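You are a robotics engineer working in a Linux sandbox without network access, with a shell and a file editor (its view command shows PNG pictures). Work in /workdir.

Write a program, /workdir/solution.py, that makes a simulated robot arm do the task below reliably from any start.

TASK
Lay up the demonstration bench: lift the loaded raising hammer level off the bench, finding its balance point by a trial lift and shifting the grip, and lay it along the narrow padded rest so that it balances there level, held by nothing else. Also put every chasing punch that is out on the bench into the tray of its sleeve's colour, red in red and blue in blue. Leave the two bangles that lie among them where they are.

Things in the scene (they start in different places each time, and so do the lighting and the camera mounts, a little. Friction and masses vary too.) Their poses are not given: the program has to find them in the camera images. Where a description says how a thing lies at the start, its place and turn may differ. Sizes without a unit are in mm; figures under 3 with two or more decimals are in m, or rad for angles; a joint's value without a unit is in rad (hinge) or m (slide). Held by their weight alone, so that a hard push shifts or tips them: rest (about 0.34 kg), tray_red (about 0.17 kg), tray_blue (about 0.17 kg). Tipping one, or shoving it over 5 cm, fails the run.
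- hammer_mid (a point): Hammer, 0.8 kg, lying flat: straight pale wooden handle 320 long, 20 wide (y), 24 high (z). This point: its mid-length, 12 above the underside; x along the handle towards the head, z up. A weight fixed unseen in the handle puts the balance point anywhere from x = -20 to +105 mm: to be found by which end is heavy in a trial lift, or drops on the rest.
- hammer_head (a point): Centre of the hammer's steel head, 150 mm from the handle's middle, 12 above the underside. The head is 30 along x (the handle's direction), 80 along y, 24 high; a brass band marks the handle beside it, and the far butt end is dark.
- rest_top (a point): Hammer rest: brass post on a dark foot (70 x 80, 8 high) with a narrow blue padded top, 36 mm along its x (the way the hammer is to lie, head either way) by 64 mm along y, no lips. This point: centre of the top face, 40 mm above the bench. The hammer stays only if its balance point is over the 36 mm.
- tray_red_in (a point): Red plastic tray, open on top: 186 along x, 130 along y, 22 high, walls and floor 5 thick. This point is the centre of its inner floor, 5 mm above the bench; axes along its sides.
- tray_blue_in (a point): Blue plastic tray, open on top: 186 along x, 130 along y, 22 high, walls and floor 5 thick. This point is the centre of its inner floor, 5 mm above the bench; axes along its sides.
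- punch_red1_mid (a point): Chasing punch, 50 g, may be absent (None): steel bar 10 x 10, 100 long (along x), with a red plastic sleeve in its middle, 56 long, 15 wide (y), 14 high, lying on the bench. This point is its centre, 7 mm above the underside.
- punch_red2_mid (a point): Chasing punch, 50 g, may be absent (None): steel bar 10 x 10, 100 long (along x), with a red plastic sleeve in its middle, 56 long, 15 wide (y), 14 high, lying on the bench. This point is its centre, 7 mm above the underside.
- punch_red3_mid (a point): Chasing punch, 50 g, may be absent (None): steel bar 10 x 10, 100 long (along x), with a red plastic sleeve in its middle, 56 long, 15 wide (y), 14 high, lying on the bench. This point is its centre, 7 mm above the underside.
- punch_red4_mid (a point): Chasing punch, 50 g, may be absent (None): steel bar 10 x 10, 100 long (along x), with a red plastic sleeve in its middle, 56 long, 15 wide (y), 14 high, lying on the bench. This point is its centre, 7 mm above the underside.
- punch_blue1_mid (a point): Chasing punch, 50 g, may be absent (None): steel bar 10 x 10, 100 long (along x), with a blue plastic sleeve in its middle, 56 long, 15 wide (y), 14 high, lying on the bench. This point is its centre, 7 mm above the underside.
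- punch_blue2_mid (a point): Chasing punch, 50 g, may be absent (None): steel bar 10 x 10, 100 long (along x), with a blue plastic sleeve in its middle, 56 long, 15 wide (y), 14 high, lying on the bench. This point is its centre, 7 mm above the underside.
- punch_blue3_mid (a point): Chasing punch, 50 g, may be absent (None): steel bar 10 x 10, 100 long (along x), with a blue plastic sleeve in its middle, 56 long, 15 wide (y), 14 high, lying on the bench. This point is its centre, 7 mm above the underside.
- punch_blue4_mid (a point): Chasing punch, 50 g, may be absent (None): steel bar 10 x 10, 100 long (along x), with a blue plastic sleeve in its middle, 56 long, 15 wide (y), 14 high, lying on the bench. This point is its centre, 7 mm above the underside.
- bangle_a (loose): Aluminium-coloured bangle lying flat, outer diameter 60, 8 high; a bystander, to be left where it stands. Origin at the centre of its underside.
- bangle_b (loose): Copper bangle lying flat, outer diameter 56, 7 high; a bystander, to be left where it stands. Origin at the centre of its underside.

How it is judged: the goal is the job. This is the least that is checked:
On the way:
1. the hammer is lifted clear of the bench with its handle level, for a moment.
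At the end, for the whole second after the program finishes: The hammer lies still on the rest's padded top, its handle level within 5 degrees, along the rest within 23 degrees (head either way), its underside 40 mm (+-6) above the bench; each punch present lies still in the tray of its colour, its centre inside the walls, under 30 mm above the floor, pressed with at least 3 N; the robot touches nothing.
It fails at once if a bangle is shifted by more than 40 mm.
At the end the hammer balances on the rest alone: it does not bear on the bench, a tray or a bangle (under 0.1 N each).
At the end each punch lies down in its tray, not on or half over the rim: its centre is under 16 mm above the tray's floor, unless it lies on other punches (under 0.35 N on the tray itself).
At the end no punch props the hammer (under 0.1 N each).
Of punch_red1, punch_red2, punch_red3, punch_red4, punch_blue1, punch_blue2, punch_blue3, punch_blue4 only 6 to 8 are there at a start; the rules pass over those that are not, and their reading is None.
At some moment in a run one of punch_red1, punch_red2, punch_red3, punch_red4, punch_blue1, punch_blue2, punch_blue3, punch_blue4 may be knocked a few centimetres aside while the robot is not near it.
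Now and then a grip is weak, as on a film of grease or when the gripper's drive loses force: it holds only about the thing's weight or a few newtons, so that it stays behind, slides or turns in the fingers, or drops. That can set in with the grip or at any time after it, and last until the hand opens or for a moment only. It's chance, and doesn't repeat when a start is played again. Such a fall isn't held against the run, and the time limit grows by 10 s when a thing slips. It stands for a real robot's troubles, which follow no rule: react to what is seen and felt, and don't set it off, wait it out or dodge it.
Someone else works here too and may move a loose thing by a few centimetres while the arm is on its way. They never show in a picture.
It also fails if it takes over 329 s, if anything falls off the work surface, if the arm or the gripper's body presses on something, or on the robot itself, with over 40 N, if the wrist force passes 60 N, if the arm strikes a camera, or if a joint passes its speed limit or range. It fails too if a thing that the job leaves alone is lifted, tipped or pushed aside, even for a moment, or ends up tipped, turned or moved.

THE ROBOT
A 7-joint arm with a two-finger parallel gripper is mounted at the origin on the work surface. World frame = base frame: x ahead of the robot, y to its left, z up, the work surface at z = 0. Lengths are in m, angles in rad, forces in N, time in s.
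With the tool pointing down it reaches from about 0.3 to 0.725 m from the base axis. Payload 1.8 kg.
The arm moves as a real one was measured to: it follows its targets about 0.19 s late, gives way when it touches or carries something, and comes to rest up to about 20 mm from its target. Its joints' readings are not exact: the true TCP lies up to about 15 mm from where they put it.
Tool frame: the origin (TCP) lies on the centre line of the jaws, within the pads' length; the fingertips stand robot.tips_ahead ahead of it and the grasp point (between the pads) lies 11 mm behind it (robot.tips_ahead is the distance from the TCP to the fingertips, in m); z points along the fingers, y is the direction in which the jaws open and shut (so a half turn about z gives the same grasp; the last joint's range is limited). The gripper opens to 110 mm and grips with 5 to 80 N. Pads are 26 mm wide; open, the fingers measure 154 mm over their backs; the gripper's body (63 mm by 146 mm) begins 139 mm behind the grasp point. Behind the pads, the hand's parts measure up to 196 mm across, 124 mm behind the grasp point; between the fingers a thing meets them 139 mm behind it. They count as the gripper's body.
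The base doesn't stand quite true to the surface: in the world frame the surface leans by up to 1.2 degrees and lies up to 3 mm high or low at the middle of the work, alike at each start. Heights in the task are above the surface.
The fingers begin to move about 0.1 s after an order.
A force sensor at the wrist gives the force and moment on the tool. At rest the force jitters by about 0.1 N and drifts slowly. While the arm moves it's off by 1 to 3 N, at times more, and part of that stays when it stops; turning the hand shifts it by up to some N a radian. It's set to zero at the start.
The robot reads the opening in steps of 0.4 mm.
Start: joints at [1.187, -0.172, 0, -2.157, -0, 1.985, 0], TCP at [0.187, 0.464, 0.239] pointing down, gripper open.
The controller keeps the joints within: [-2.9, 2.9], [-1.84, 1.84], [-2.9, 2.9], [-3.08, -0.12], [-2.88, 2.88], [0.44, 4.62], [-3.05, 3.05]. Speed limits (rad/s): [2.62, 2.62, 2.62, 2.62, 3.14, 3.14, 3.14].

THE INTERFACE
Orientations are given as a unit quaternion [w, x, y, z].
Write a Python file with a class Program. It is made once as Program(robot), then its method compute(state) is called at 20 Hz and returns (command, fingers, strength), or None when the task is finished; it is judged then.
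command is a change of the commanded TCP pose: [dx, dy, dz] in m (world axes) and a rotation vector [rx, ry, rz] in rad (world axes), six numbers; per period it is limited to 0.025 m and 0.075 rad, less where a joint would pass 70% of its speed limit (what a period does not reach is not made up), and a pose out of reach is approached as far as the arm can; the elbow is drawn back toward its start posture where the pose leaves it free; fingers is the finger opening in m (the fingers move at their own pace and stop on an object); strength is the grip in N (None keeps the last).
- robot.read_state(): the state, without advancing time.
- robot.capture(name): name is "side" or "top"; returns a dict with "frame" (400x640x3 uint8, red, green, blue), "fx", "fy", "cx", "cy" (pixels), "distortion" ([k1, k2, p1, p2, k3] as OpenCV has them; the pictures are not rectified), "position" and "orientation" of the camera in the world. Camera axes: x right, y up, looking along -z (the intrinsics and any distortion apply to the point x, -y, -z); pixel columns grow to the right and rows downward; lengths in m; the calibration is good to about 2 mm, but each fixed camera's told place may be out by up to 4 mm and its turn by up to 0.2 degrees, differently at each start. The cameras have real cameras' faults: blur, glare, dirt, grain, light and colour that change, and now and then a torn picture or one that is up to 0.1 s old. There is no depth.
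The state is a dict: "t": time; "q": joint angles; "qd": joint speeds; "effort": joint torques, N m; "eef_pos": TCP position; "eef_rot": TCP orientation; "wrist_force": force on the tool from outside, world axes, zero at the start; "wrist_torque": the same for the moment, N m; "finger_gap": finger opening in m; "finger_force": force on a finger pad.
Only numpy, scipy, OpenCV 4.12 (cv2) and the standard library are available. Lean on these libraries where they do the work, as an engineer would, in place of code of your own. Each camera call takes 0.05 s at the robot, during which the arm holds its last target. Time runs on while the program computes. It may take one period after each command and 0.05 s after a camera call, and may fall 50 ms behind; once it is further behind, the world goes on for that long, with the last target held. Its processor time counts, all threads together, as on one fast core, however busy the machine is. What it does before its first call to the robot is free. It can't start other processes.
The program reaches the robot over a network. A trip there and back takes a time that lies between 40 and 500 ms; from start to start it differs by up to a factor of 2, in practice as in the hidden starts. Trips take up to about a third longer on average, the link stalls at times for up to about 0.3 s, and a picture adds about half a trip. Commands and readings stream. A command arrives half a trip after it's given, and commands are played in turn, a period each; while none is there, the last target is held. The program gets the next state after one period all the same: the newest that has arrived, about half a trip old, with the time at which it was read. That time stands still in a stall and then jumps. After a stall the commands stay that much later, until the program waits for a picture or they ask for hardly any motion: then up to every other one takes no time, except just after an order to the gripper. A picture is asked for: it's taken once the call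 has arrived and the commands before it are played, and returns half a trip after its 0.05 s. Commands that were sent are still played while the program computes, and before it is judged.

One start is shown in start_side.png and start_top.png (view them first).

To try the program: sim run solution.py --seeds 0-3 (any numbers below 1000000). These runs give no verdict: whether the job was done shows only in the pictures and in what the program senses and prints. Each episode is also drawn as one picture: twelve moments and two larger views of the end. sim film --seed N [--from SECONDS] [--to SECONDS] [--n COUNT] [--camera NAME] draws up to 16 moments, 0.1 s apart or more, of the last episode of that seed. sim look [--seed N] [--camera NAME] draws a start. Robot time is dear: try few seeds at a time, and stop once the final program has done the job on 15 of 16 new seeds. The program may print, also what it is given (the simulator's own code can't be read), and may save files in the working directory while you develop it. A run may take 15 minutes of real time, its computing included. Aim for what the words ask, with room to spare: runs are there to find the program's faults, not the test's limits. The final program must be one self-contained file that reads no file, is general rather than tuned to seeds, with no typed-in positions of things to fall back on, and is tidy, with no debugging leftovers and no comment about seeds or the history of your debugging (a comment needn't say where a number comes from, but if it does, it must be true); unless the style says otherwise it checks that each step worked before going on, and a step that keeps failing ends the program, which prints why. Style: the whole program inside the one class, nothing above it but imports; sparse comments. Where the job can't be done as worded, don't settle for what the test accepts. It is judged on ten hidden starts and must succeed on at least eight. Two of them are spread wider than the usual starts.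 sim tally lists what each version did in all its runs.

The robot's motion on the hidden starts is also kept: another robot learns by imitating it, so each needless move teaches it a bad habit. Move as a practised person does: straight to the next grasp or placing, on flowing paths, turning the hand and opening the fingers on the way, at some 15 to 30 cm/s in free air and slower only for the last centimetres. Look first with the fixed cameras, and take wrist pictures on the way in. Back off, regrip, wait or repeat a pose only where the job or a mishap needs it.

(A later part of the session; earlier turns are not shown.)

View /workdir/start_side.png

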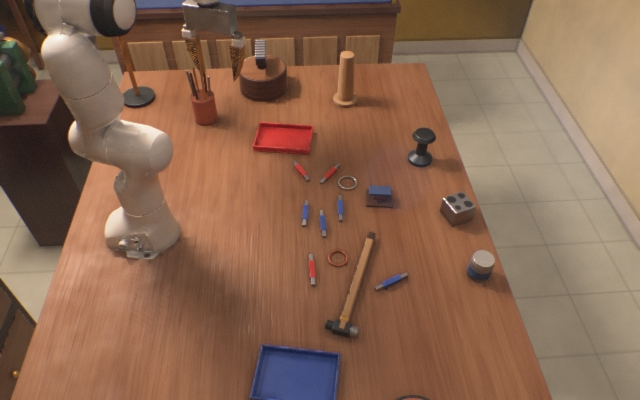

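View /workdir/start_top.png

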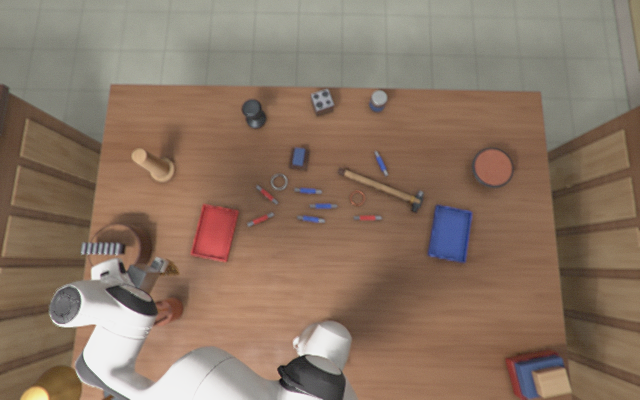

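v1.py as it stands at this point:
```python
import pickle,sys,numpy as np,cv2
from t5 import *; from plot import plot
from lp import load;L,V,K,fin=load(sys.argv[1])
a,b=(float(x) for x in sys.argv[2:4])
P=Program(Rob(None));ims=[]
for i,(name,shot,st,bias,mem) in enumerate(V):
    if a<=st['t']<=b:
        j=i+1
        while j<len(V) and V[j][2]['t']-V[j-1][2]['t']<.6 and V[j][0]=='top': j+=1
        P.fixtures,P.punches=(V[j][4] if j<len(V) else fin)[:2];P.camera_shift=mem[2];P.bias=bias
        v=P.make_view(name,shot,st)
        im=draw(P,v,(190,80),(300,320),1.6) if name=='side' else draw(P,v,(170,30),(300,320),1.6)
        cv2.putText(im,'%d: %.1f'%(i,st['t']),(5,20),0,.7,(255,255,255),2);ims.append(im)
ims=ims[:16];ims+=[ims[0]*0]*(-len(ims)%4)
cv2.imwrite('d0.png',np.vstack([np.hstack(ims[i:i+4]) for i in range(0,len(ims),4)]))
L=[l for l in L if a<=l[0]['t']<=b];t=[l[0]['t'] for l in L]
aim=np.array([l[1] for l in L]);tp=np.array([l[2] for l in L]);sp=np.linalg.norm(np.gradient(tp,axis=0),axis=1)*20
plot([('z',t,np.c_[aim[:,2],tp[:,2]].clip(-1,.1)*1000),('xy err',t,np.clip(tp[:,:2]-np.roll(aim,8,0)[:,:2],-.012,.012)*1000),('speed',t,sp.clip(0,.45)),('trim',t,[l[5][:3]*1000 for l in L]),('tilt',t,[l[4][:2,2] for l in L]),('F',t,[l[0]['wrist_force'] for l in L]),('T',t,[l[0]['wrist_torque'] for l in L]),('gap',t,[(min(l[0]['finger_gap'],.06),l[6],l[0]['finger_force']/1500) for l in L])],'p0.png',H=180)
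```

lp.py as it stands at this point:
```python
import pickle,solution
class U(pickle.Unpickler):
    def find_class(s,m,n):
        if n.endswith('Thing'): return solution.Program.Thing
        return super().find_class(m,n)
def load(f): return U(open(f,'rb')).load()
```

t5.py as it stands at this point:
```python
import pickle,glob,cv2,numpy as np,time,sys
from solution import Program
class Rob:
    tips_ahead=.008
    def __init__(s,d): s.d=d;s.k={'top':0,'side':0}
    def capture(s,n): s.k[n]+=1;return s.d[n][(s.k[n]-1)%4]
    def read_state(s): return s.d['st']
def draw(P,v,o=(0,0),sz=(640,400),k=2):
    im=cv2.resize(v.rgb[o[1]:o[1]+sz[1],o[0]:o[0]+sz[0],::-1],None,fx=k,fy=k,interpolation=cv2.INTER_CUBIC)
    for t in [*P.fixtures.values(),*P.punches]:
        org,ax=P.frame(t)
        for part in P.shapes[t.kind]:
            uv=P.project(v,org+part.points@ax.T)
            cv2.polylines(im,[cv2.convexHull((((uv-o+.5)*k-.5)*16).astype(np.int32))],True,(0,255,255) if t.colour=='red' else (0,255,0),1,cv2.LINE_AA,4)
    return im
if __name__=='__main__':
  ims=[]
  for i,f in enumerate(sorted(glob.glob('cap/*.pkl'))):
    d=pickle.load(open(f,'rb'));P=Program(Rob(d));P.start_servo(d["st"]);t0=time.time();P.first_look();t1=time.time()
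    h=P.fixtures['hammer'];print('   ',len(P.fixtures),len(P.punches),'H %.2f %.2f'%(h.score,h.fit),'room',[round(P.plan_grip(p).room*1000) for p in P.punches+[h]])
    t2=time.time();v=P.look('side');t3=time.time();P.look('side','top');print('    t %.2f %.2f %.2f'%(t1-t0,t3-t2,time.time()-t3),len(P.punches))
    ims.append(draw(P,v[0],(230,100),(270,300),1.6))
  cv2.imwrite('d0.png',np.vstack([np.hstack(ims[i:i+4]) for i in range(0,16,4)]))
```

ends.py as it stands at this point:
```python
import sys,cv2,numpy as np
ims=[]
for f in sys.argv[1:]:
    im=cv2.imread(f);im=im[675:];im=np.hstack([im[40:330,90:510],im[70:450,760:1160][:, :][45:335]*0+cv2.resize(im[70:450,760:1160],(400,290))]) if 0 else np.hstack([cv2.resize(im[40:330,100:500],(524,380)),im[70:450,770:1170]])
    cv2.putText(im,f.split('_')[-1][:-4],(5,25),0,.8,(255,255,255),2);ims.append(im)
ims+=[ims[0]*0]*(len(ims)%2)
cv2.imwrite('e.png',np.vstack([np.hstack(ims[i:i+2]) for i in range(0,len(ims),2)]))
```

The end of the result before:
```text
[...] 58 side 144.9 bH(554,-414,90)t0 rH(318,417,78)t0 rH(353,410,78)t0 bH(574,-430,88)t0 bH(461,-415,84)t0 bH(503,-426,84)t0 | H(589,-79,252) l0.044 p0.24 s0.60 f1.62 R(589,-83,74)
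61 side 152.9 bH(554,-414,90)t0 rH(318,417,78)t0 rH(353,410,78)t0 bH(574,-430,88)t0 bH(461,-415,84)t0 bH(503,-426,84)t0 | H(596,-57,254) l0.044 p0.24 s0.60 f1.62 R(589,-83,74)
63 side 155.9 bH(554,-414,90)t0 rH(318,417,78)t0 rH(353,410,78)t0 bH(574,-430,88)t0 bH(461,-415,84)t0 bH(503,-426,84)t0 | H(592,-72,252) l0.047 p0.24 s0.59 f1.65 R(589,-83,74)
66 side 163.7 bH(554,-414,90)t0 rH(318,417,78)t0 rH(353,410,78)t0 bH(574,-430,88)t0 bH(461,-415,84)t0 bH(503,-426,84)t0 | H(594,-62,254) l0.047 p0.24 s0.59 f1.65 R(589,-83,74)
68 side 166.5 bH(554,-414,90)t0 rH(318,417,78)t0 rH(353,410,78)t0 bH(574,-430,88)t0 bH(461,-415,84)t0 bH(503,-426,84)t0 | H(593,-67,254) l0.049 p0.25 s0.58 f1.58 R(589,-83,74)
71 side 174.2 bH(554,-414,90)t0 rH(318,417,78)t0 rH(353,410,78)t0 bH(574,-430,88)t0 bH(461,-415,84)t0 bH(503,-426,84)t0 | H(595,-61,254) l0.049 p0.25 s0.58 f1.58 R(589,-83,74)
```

```bash
cd /workdir; cat oA | cut -c1-140; cat oB | cut -c1-140; python3 v1.py log/r220100172.pkl 108 135
```

View /workdir/d0.png

View /workdir/p0.png

```text
seed 12: ran (158.16 s, 12.81 s of it while the program computed)
  peaks (forces smoothed over 0.04 s; joint_speed as a share of its limit): {'wrist_N': 10.32, 'joint_speed': 0.51}; upsets: ['punch_red3 kn
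  printed:
       0.0 s  8 punches are out on the bench
       9.4 s  INJECT drop
      16.6 s  INJECT drop
      17.7 s  a red punch has moved by 70 mm
      25.9 s  red punch laid in its tray
      25.9 s  a stray blue punch lies on the rim of its tray
      33.1 s  red punch laid in its tray
      33.2 s  a stray blue punch lies on the rim of its tray
      36.6 s  a stray blue punch lies on the rim of its tray
      40.0 s  red punch laid in its tray
      40.1 s  a stray blue punch lies on the rim of its tray
      43.4 s  a stray blue punch lies on the rim of its tray
      46.9 s  red punch laid in its tray
      47.0 s  a stray blue punch lies on the rim of its tray
      50.4 s  a stray blue punch lies on the rim of its tray
      54.2 s  red punch laid in its tray
      54.3 s  a stray blue punch lies on the rim of its tray
      58.0 s  a stray blue punch lies on the rim of its tray
      61.6 s  blue punch laid in its tray
      64.4 s  a stray blue punch lies on the rim of its tray
      70.5 s  blue punch laid in its tray
      75.2 s  no hold on the punch: the fingers closed to 0 mm
      79.1 s  no hold on the punch: the fingers closed to 0 mm
      83.2 s  no hold on the punch: the fingers closed to 0 mm
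      87.4 s  no hold on the punch: the fingers closed to 0 mm
      91.7 s  no hold on the punch: the fingers closed to 0 mm
      96.6 s  a blue punch has moved by 24 mm
     104.7 s  trial lift: 7.5 N, centred +27 mm from the grip, level
     109.3 s  trial lift: 7.6 N, centred -1 mm from the grip, level
     111.8 s  hammer let down on the rest
     121.4 s  trial lift: 7.5 N, centred +10 mm from the grip, level
     123.7 s  hammer let down on the rest
     129.4 s  a stray blue punch lies on the rim of its tray
     138.6 s  a stray blue punch lies on the rim of its tray
     139.7 s  a stray blue punch lies on the rim of its tray
     140.8 s  a stray blue punch lies on the rim of its tray
     141.5 s  a stray blue punch lies on the rim of its tray
     142.2 s  a stray blue punch lies on the rim of its tray
     142.9 s  a stray blue punch lies on the rim of its tray
     143.7 s  a stray blue punch lies on the rim of its tray
     144.3 s  a stray blue punch lies on the rim of its tray
     145.1 s  a stray blue punch lies on the rim of its tray
     145.8 s  a stray blue punch lies on the rim of its tray
     146.5 s  a stray blue punch lies on the rim of its tray
     147.6 s  a stray blue punch lies on the rim of its tray
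     148.7 s  a stray blue punch lies on the rim of its tray
     149.4 s  a stray blue punch lies on the rim of its tray
     150.1 s  a stray blue punch lies on the rim of its tray
     151.3 s  a stray blue punch lies on the rim of its tray
     152.4 s  a stray blue punch lies on the rim of its tray
     153.6 s  a stray blue punch lies on the rim of its tray
     154.7 s  a stray blue punch lies on the rim of its tray
     155.4 s  a stray blue punch lies on the rim of its tray
     156.1 s  a stray blue punch lies on the rim of its tray
    Stopped: things keep going astray
    log/r220090428.pkl lag 6 bias [2.8, 12.6, -3.1, 2.8, 8.8, -17.4, -0.0, -6.2, -0.1, -0.6, 2.9, -0.0, 0.6, -0.3, 0.3, -0.8]
seed 13: ran (177.11 s, 12.06 s of it while the program computed)
  peaks (forces smoothed over 0.04 s; joint_speed as a share of its limit): {'wrist_N': 12.82, 'joint_speed': 0.55}; upsets: ['hammer was mo
  printed:
       0.0 s  6 punches are out on the bench
       9.2 s  INJECT drop
      10.3 s  a stray blue punch lies on the rim of its tray
      17.4 s  INJECT drop
      18.4 s  a stray blue punch lies on the rim of its tray
      25.2 s  blue punch laid in its tray
      28.3 s  a red punch has moved by 5 mm
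      32.7 s  red punch laid in its tray
      32.7 s  a red punch has moved by 4 mm
      40.4 s  blue punch laid in its tray
      47.6 s  blue punch laid in its tray
      55.0 s  red punch laid in its tray
      64.4 s  no hold on the punch: the fingers closed to 17 mm
      69.4 s  no hold on the punch: the fingers closed to 18 mm
      76.2 s  no hold on the punch: the fingers closed to 0 mm
      77.5 s  the tray has moved by 25 mm
      83.5 s  a hemmed-in blue punch was moved into the open
      91.5 s  blue punch laid in its tray
      99.0 s  trial lift: 8.1 N, centred +10 mm from the grip, level
     103.5 s  trial lift: 8.3 N, centred -2 mm from the grip, level
     106.5 s  hammer let down on the rest
     115.5 s  trial lift: 8.4 N, centred +14 mm from the grip, level
     117.5 s  hammer let down on the rest
     126.6 s  trial lift: 8.1 N, centred -37 mm from the grip, level
     128.7 s  hammer let down on the rest
     137.8 s  trial lift: 8.2 N, centred -1 mm from the grip, level
     139.5 s  hammer let down on the rest
     148.7 s  trial lift: 8.3 N, centred +2 mm from the grip, level
     150.3 s  hammer let down on the rest
     159.6 s  trial lift: 8.1 N, centred -4 mm from the grip, level
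     161.0 s  hammer let down on the rest
     170.2 s  trial lift: 8.1 N, centred +0 mm from the grip, level
     171.6 s  hammer let down on the rest
    Stopped: the hammer could not be balanced on the rest
    log/r220100172.pkl lag 7 bias [0.2, 15.6, -2.9, 2.4, 3.0, -12.4, -0.0, -4.3, -0.3, -0.5, 4.8, -0.6, 1.0, 0.6, -0.2, -0.1]
seed 12 drawn, picture: /workdir/pics/film_36_12.png
seed 13 drawn, picture: /workdir/pics/film_36_13.png
2 run
seed 14: ran (105.41 s, 5.97 s of it while the program computed)
  peaks (forces smoothed over 0.04 s; joint_speed as a share of its limit): {'wrist_N': 9.98, 'joint_speed': 0.56}; upsets: ['punch_blue3 kn
  printed:
       0.0 s  8 punches are out on the bench
       9.3 s  red punch laid in its tray
      14.4 s  INJECT drop
      15.1 s  the red punch slipped out
      21.7 s  red punch laid in its tray
      28.9 s  blue punch laid in its tray
      35.0 s  the blue punch slipped out
      42.0 s  blue punch laid in its tray
      49.3 s  red punch laid in its tray
      49.4 s  a blue punch has moved by 43 mm
      56.6 s  blue punch laid in its tray
      64.5 s  red punch laid in its tray
      72.2 s  blue punch laid in its tray
      77.9 s  INJECT feeble
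      80.0 s  trial lift: 7.9 N, centred -25 mm from the grip, level
      85.0 s  trial lift: 7.9 N, centred +4 mm from the grip, level
      86.5 s  INJECT drop
      87.1 s  the hammer slipped or missed the rest
      96.8 s  trial lift: 7.8 N, centred -3 mm from the grip, level
     100.0 s  hammer let down on the rest
     102.5 s  done: the punches are in their trays and the hammer balances on the rest
    log/r220223282.pkl lag 8 bias [-0.7, 12.9, -1.7, 1.1, 2.3, -16.6, -0.0, -2.7, -0.1, -0.1, -1.0, 0.2, -0.0, 0.3, 0.2, -0.6]
seed 15: ran (107.94 s, 6.43 s of it while the program computed)
  peaks (forces smoothed over 0.04 s; joint_speed as a share of its limit): {'wrist_N': 11.15, 'joint_speed': 0.58}; upsets: ['punch_blue2 k
  printed:
       0.0 s  8 punches are out on the bench
       7.2 s  the red punch slipped out
      12.4 s  INJECT drop
      13.2 s  the blue punch slipped out
      20.0 s  blue punch laid in its tray
      27.3 s  red punch laid in its tray
      36.7 s  blue punch laid in its tray
      36.8 s  a blue punch has moved by 63 mm
      44.3 s  red punch laid in its tray
      52.4 s  red punch laid in its tray
      59.4 s  blue punch laid in its tray
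      66.6 s  red punch laid in its tray
      75.1 s  blue punch laid in its tray
      80.8 s  INJECT feeble
      82.9 s  trial lift: 8.0 N, centred +26 mm from the grip, level
      87.6 s  trial lift: 7.7 N, centred -1 mm from the grip, level
      89.1 s  INJECT drop
      89.2 s  hammer let down on the rest
      99.3 s  trial lift: 7.7 N, centred +4 mm from the grip, level
     102.2 s  hammer let down on the rest
     105.0 s  done: the punches are in their trays and the hammer balances on the rest
    log/r220221527.pkl lag 7 bias [-1.3, 12.4, -2.3, 0.4, 0.6, -16.8, 0.0, -2.4, 0.2, 0.1, 1.9, 0.1, 0.0, 0.3, 0.2, -0.3]
seed 14 drawn, picture: /workdir/pics/film_38_14.png
seed 15 drawn, picture: /workdir/pics/film_38_15.png
2 run
```

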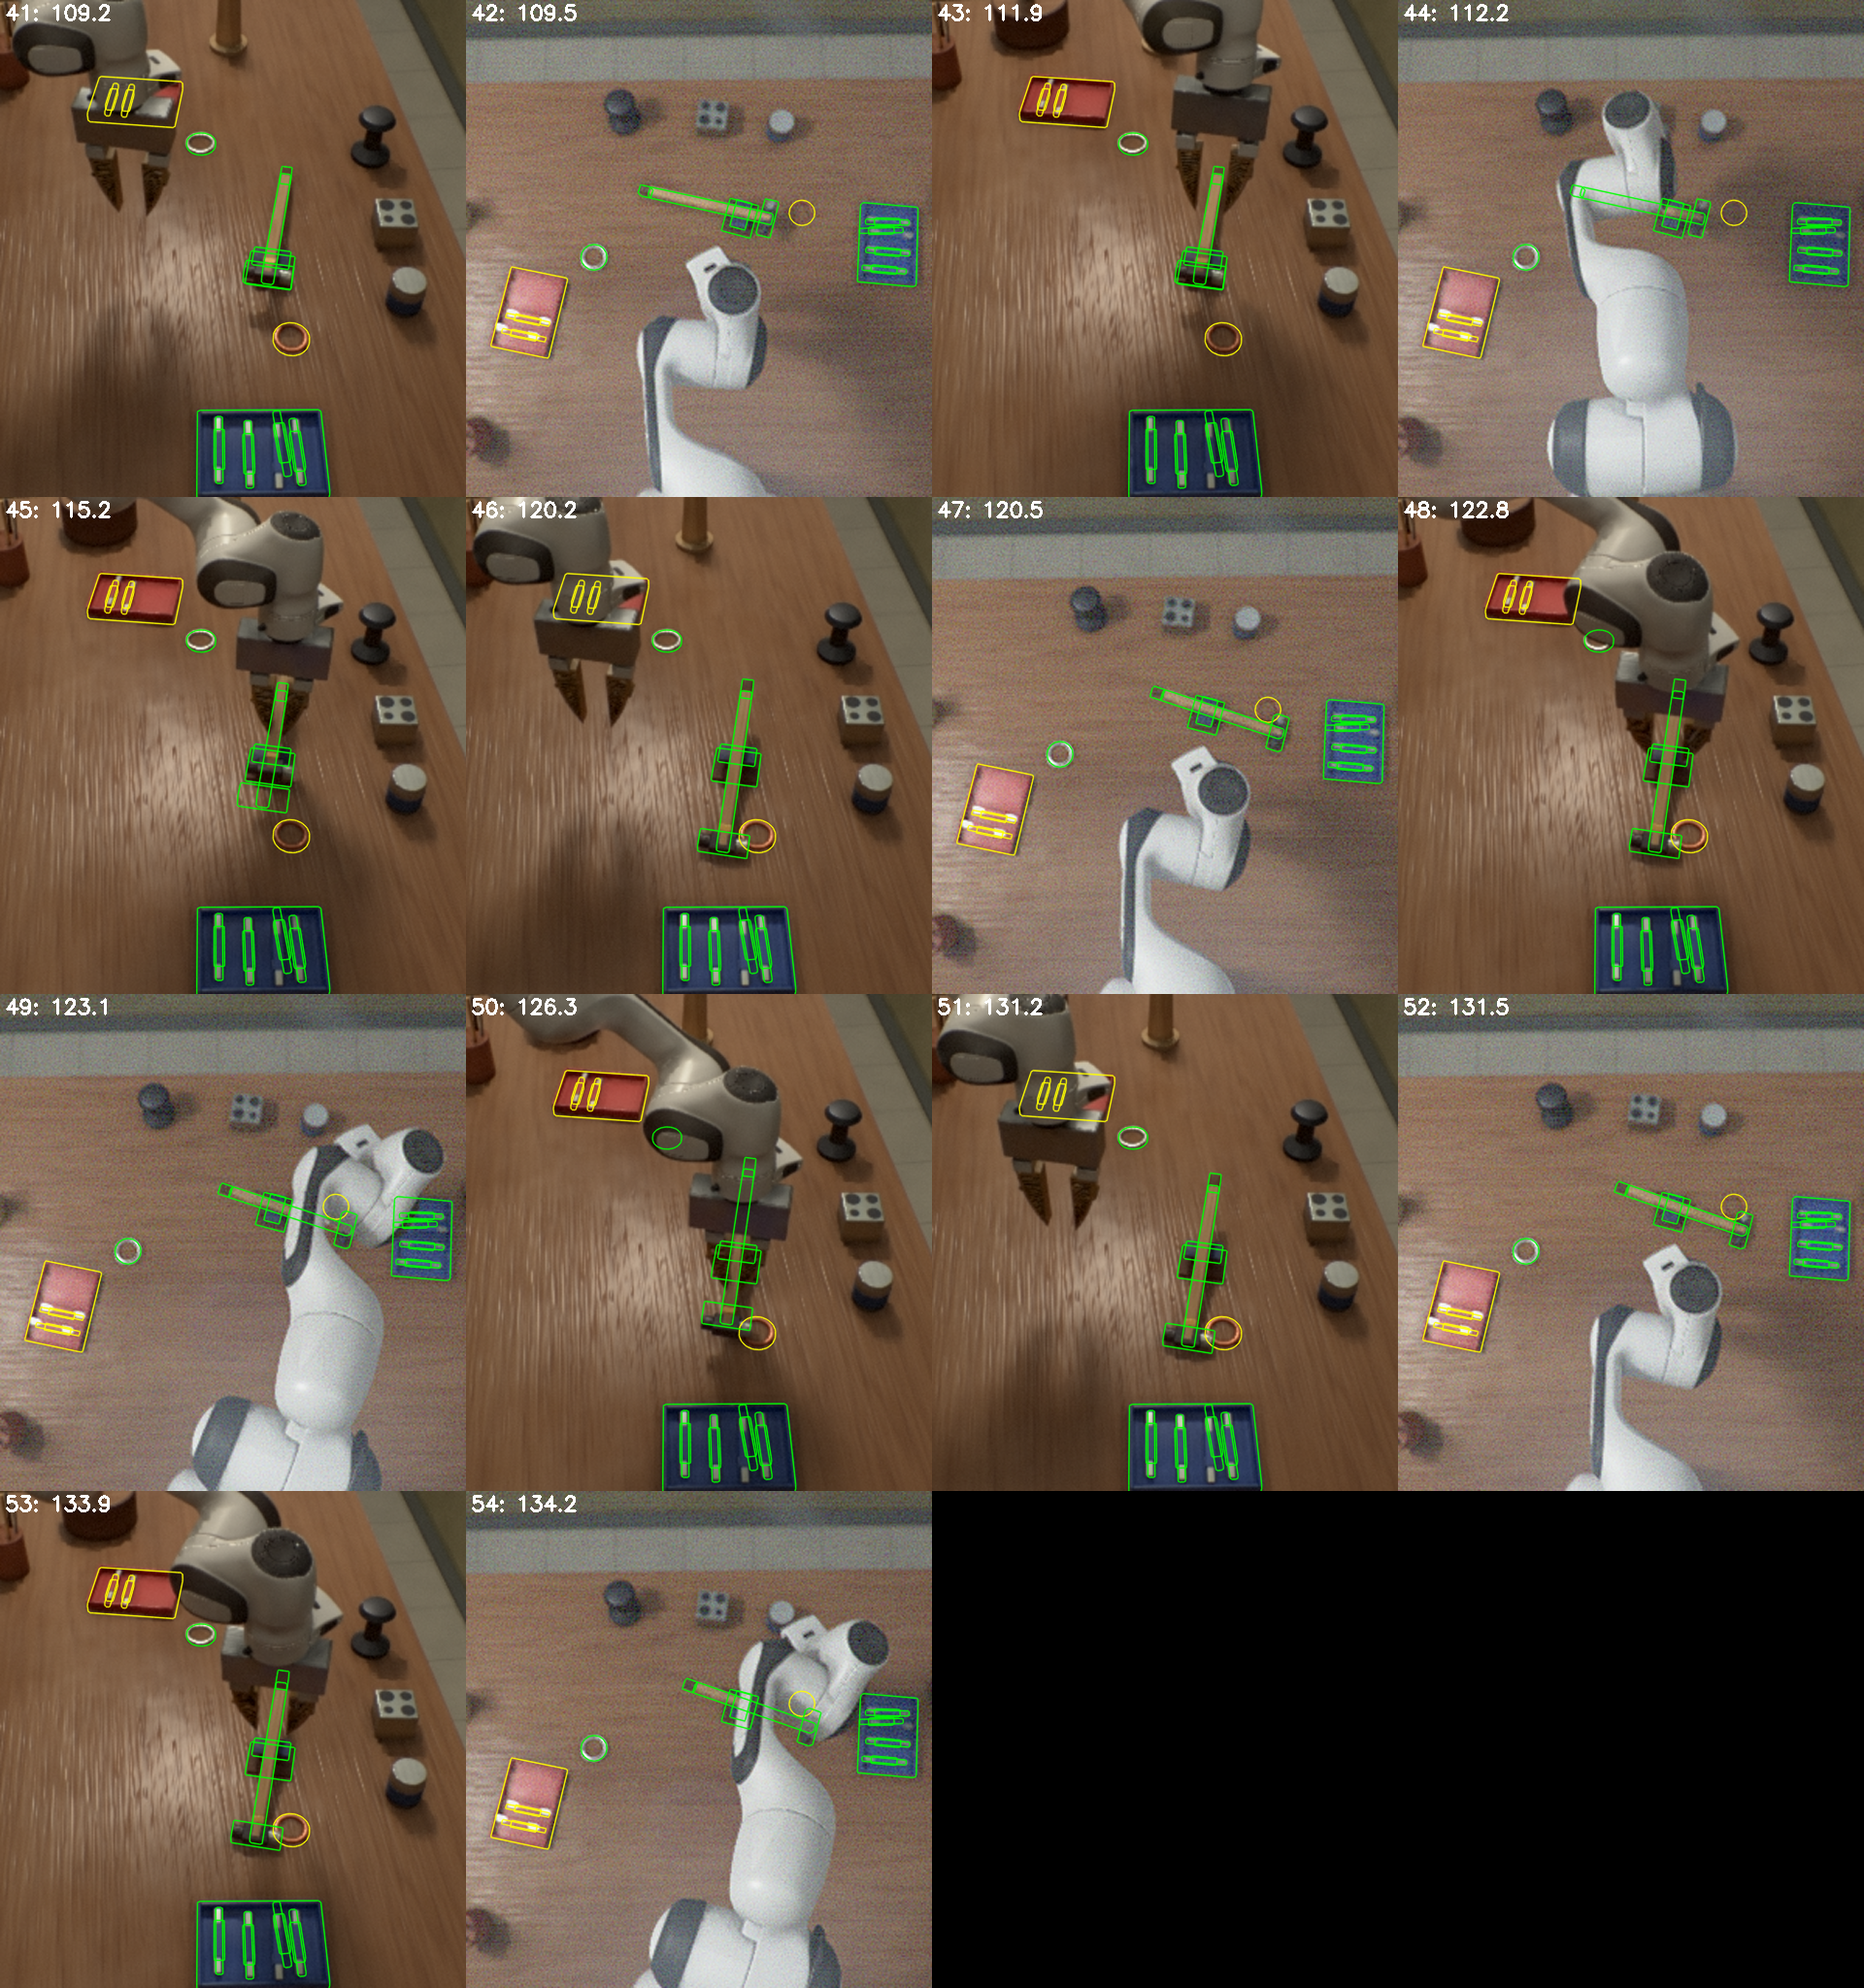

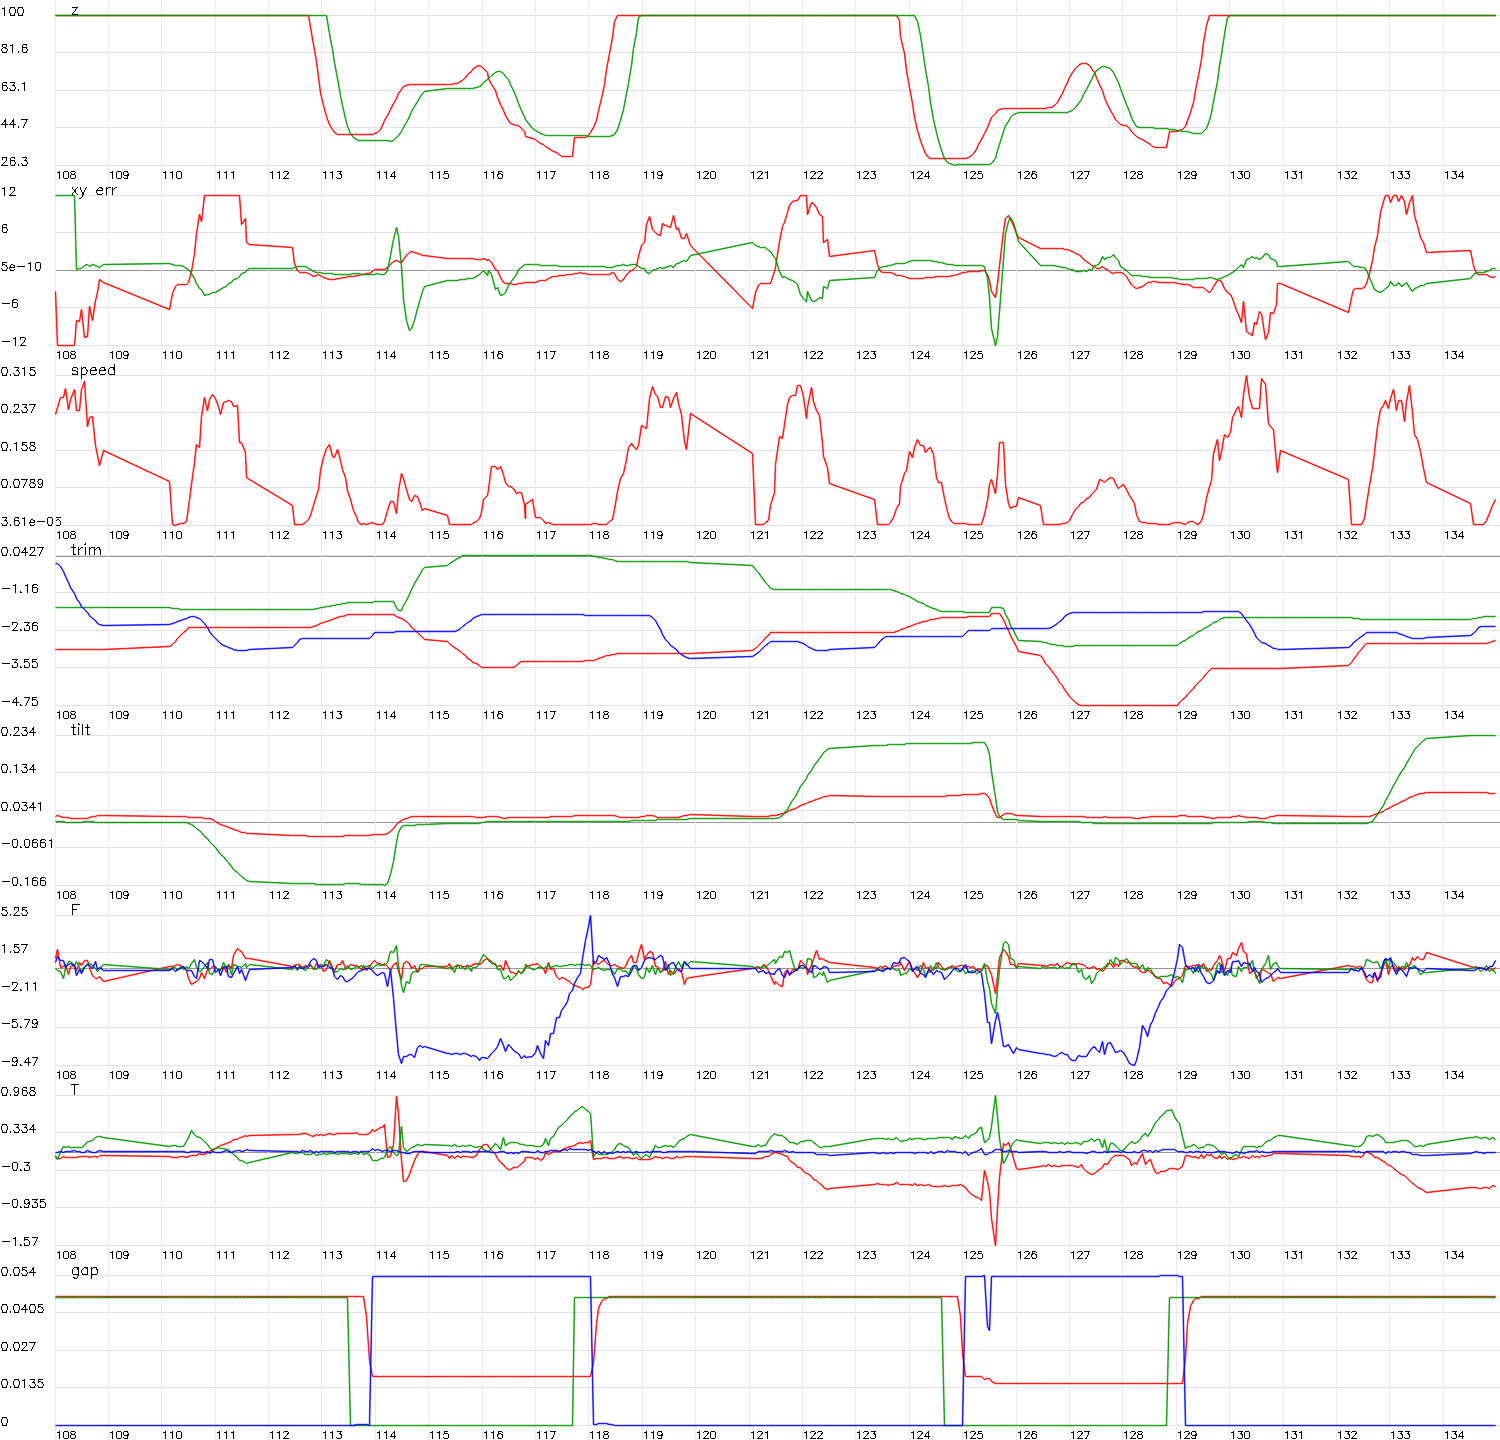

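```bash
cd /workdir; python3 - <<'E'
from lp import load
import numpy as np,glob
from t5 import *
from functools import partial
from types import SimpleNamespace
for f in ('r220223282','r220221527'):
    L,V,K,fin=load('log/%s.pkl'%f)
    last=None
    for n,shot,st,b,m in V:
        s=[(k,(t.xy*1000).round().tolist()) for k,t in m[0].items() if 'bangle' in k]
        if s!=last: print(f,round(st['t'],1),s)
        last=s
    print([(k,(t.xy*1000).round().tolist()) for k,t in fin[0].items()])
L,V,K,fin=load('log/r220100172.pkl')
P=Program(Rob(None))
# hand moment
rows=[l for l in L if l[0]['t']>108 and l[0]['finger_gap']>.04 and np.abs(l[0]['qd']).max()<.02 and l[2][2]>.02]
A=np.array([np.cross(l[4][:,2],[0,0,-1]) for l in rows]);T=np.array([l[0]['wrist_torque'] for l in rows])
print(np.polyfit(A[:,0],T[:,0],1),np.polyfit(A[:,1],T[:,1],1))
for i in (40,45,50,55,60,65,70):
    name,shot,st,bias,mem=V[i];P.fixtures,P.punches,P.camera_shift=mem;P.bias=bias
    v=P.make_view(name,shot,st);h=P.fixtures['hammer'];tips=P.tips(st)
    print(i,st['t'],(tips*1000).round(),'along',(P.local(h,tips[:2])*1000).round())
    out=[]
    for droop in (-.2,-.12,0,.12,.2,.3):
        al=P.local(h,tips[:2])[0];lift=tips[2]-.0045+al*np.sin(droop)
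        r=P.scan(partial(P.hammer_score,[v],lift=lift,pitch=droop),[tips[:2]-P.turned([al,0],h.yaw)],np.arange(-6,7,3),(-3,0,3),np.degrees(h.yaw)+np.array([-1,0,1]))[0]
        out.append(round(r[1],3))
    print('   ',out)
E
python3 ends.py pics/film_38_14.png pics/film_38_15.png pics/film_34_*.png
```

View /workdir/e.png

```text
r220223282 0.2 []
r220223282 3.5 [('red bangle', [523.0, -193.0]), ('blue bangle', [656.0, 199.0])]
[('rest', [633.0, -108.0]), ('red', [416.0, 396.0]), ('red bangle', [523.0, -193.0]), ('blue', [455.0, -375.0]), ('blue bangle', [656.0, 199.0]), ('hammer', [636.0, -125.0])]
r220221527 0.2 []
r220221527 3.4 [('red bangle', [577.0, -193.0]), ('blue bangle', [556.0, 214.0])]
[('rest', [702.0, 82.0]), ('red', [516.0, -318.0]), ('red bangle', [577.0, -193.0]), ('blue', [378.0, 383.0]), ('blue bangle', [556.0, 214.0]), ('hammer', [696.0, 15.0])]
[ 2.31278685 -0.07416043] [2.38203454 0.05807372]
40 103.2333 [592. 174.  29.] along [53.  1.]
    [0.099, 0.166, 0.313, 0.303, 0.292, 0.18]
45 115.225 [601. -52.  64.] along [52.  2.]
    [0.158, 0.274, 0.267, 0.249, 0.244, 0.144]
50 126.325 [ 568. -167.   52.] along [64.  3.]
    [0.05, 0.207, 0.242, 0.203, 0.196, 0.186]
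55 137.475 [ 577. -126.   60.] along [26.  1.]
    [0.102, 0.177, 0.297, 0.291, 0.22, 0.147]
60 148.375 [ 583. -103.   64.] along [24.  1.]
    [0.133, 0.115, 0.245, 0.252, 0.242, 0.129]
65 159.3083 [585. -99.  67.] along [27.  1.]
    [0.153, 0.156, 0.288, 0.302, 0.301, 0.143]
70 169.975 [588. -90.  70.] along [23.  1.]
    [0.149, 0.136, 0.309, 0.324, 0.326, 0.169]
```

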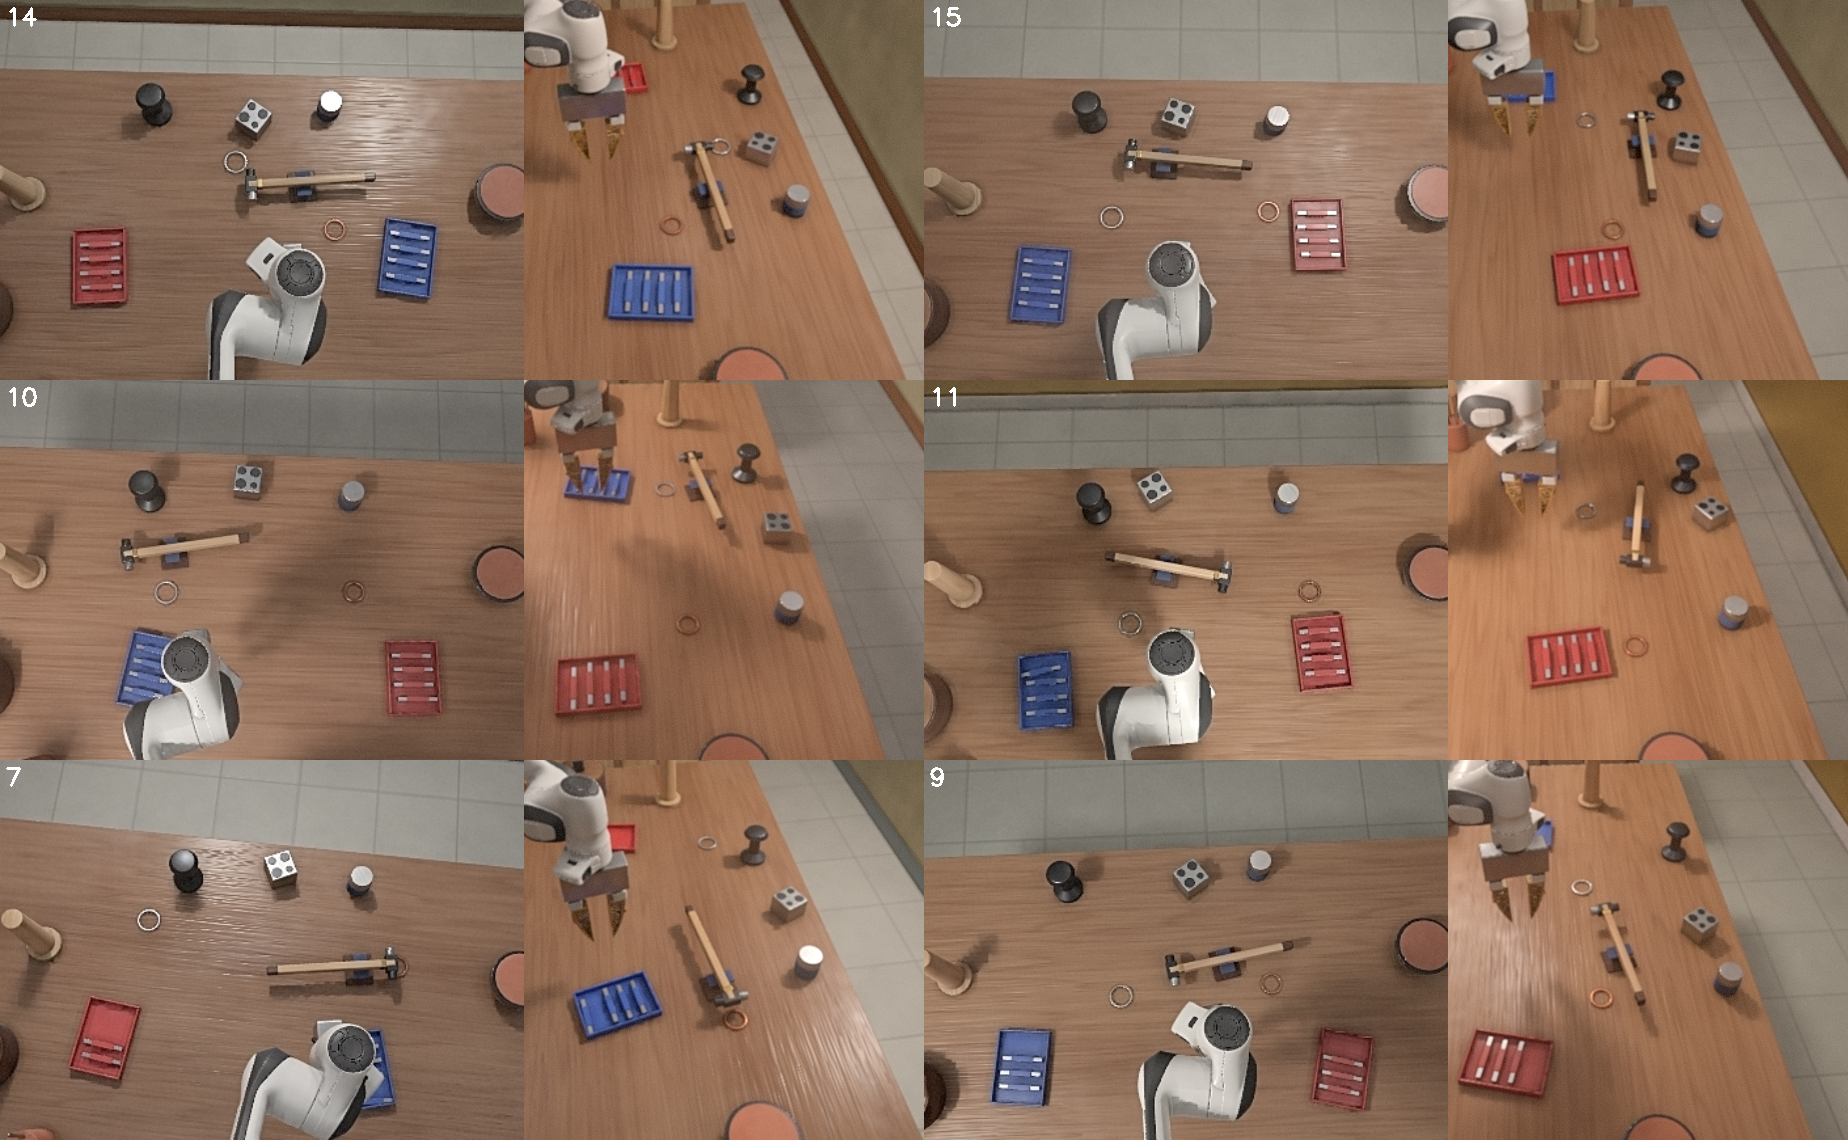

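```bash
cd /workdir; sim film --seed 14 --from 85.6 --to 88.6 --n 16 --camera side; python3 v1.py log/r220223282.pkl 84 101
```

```text
picture: /workdir/pics/part_0_14.png
```

View /workdir/pics/part_0_14.png

View /workdir/d0.png

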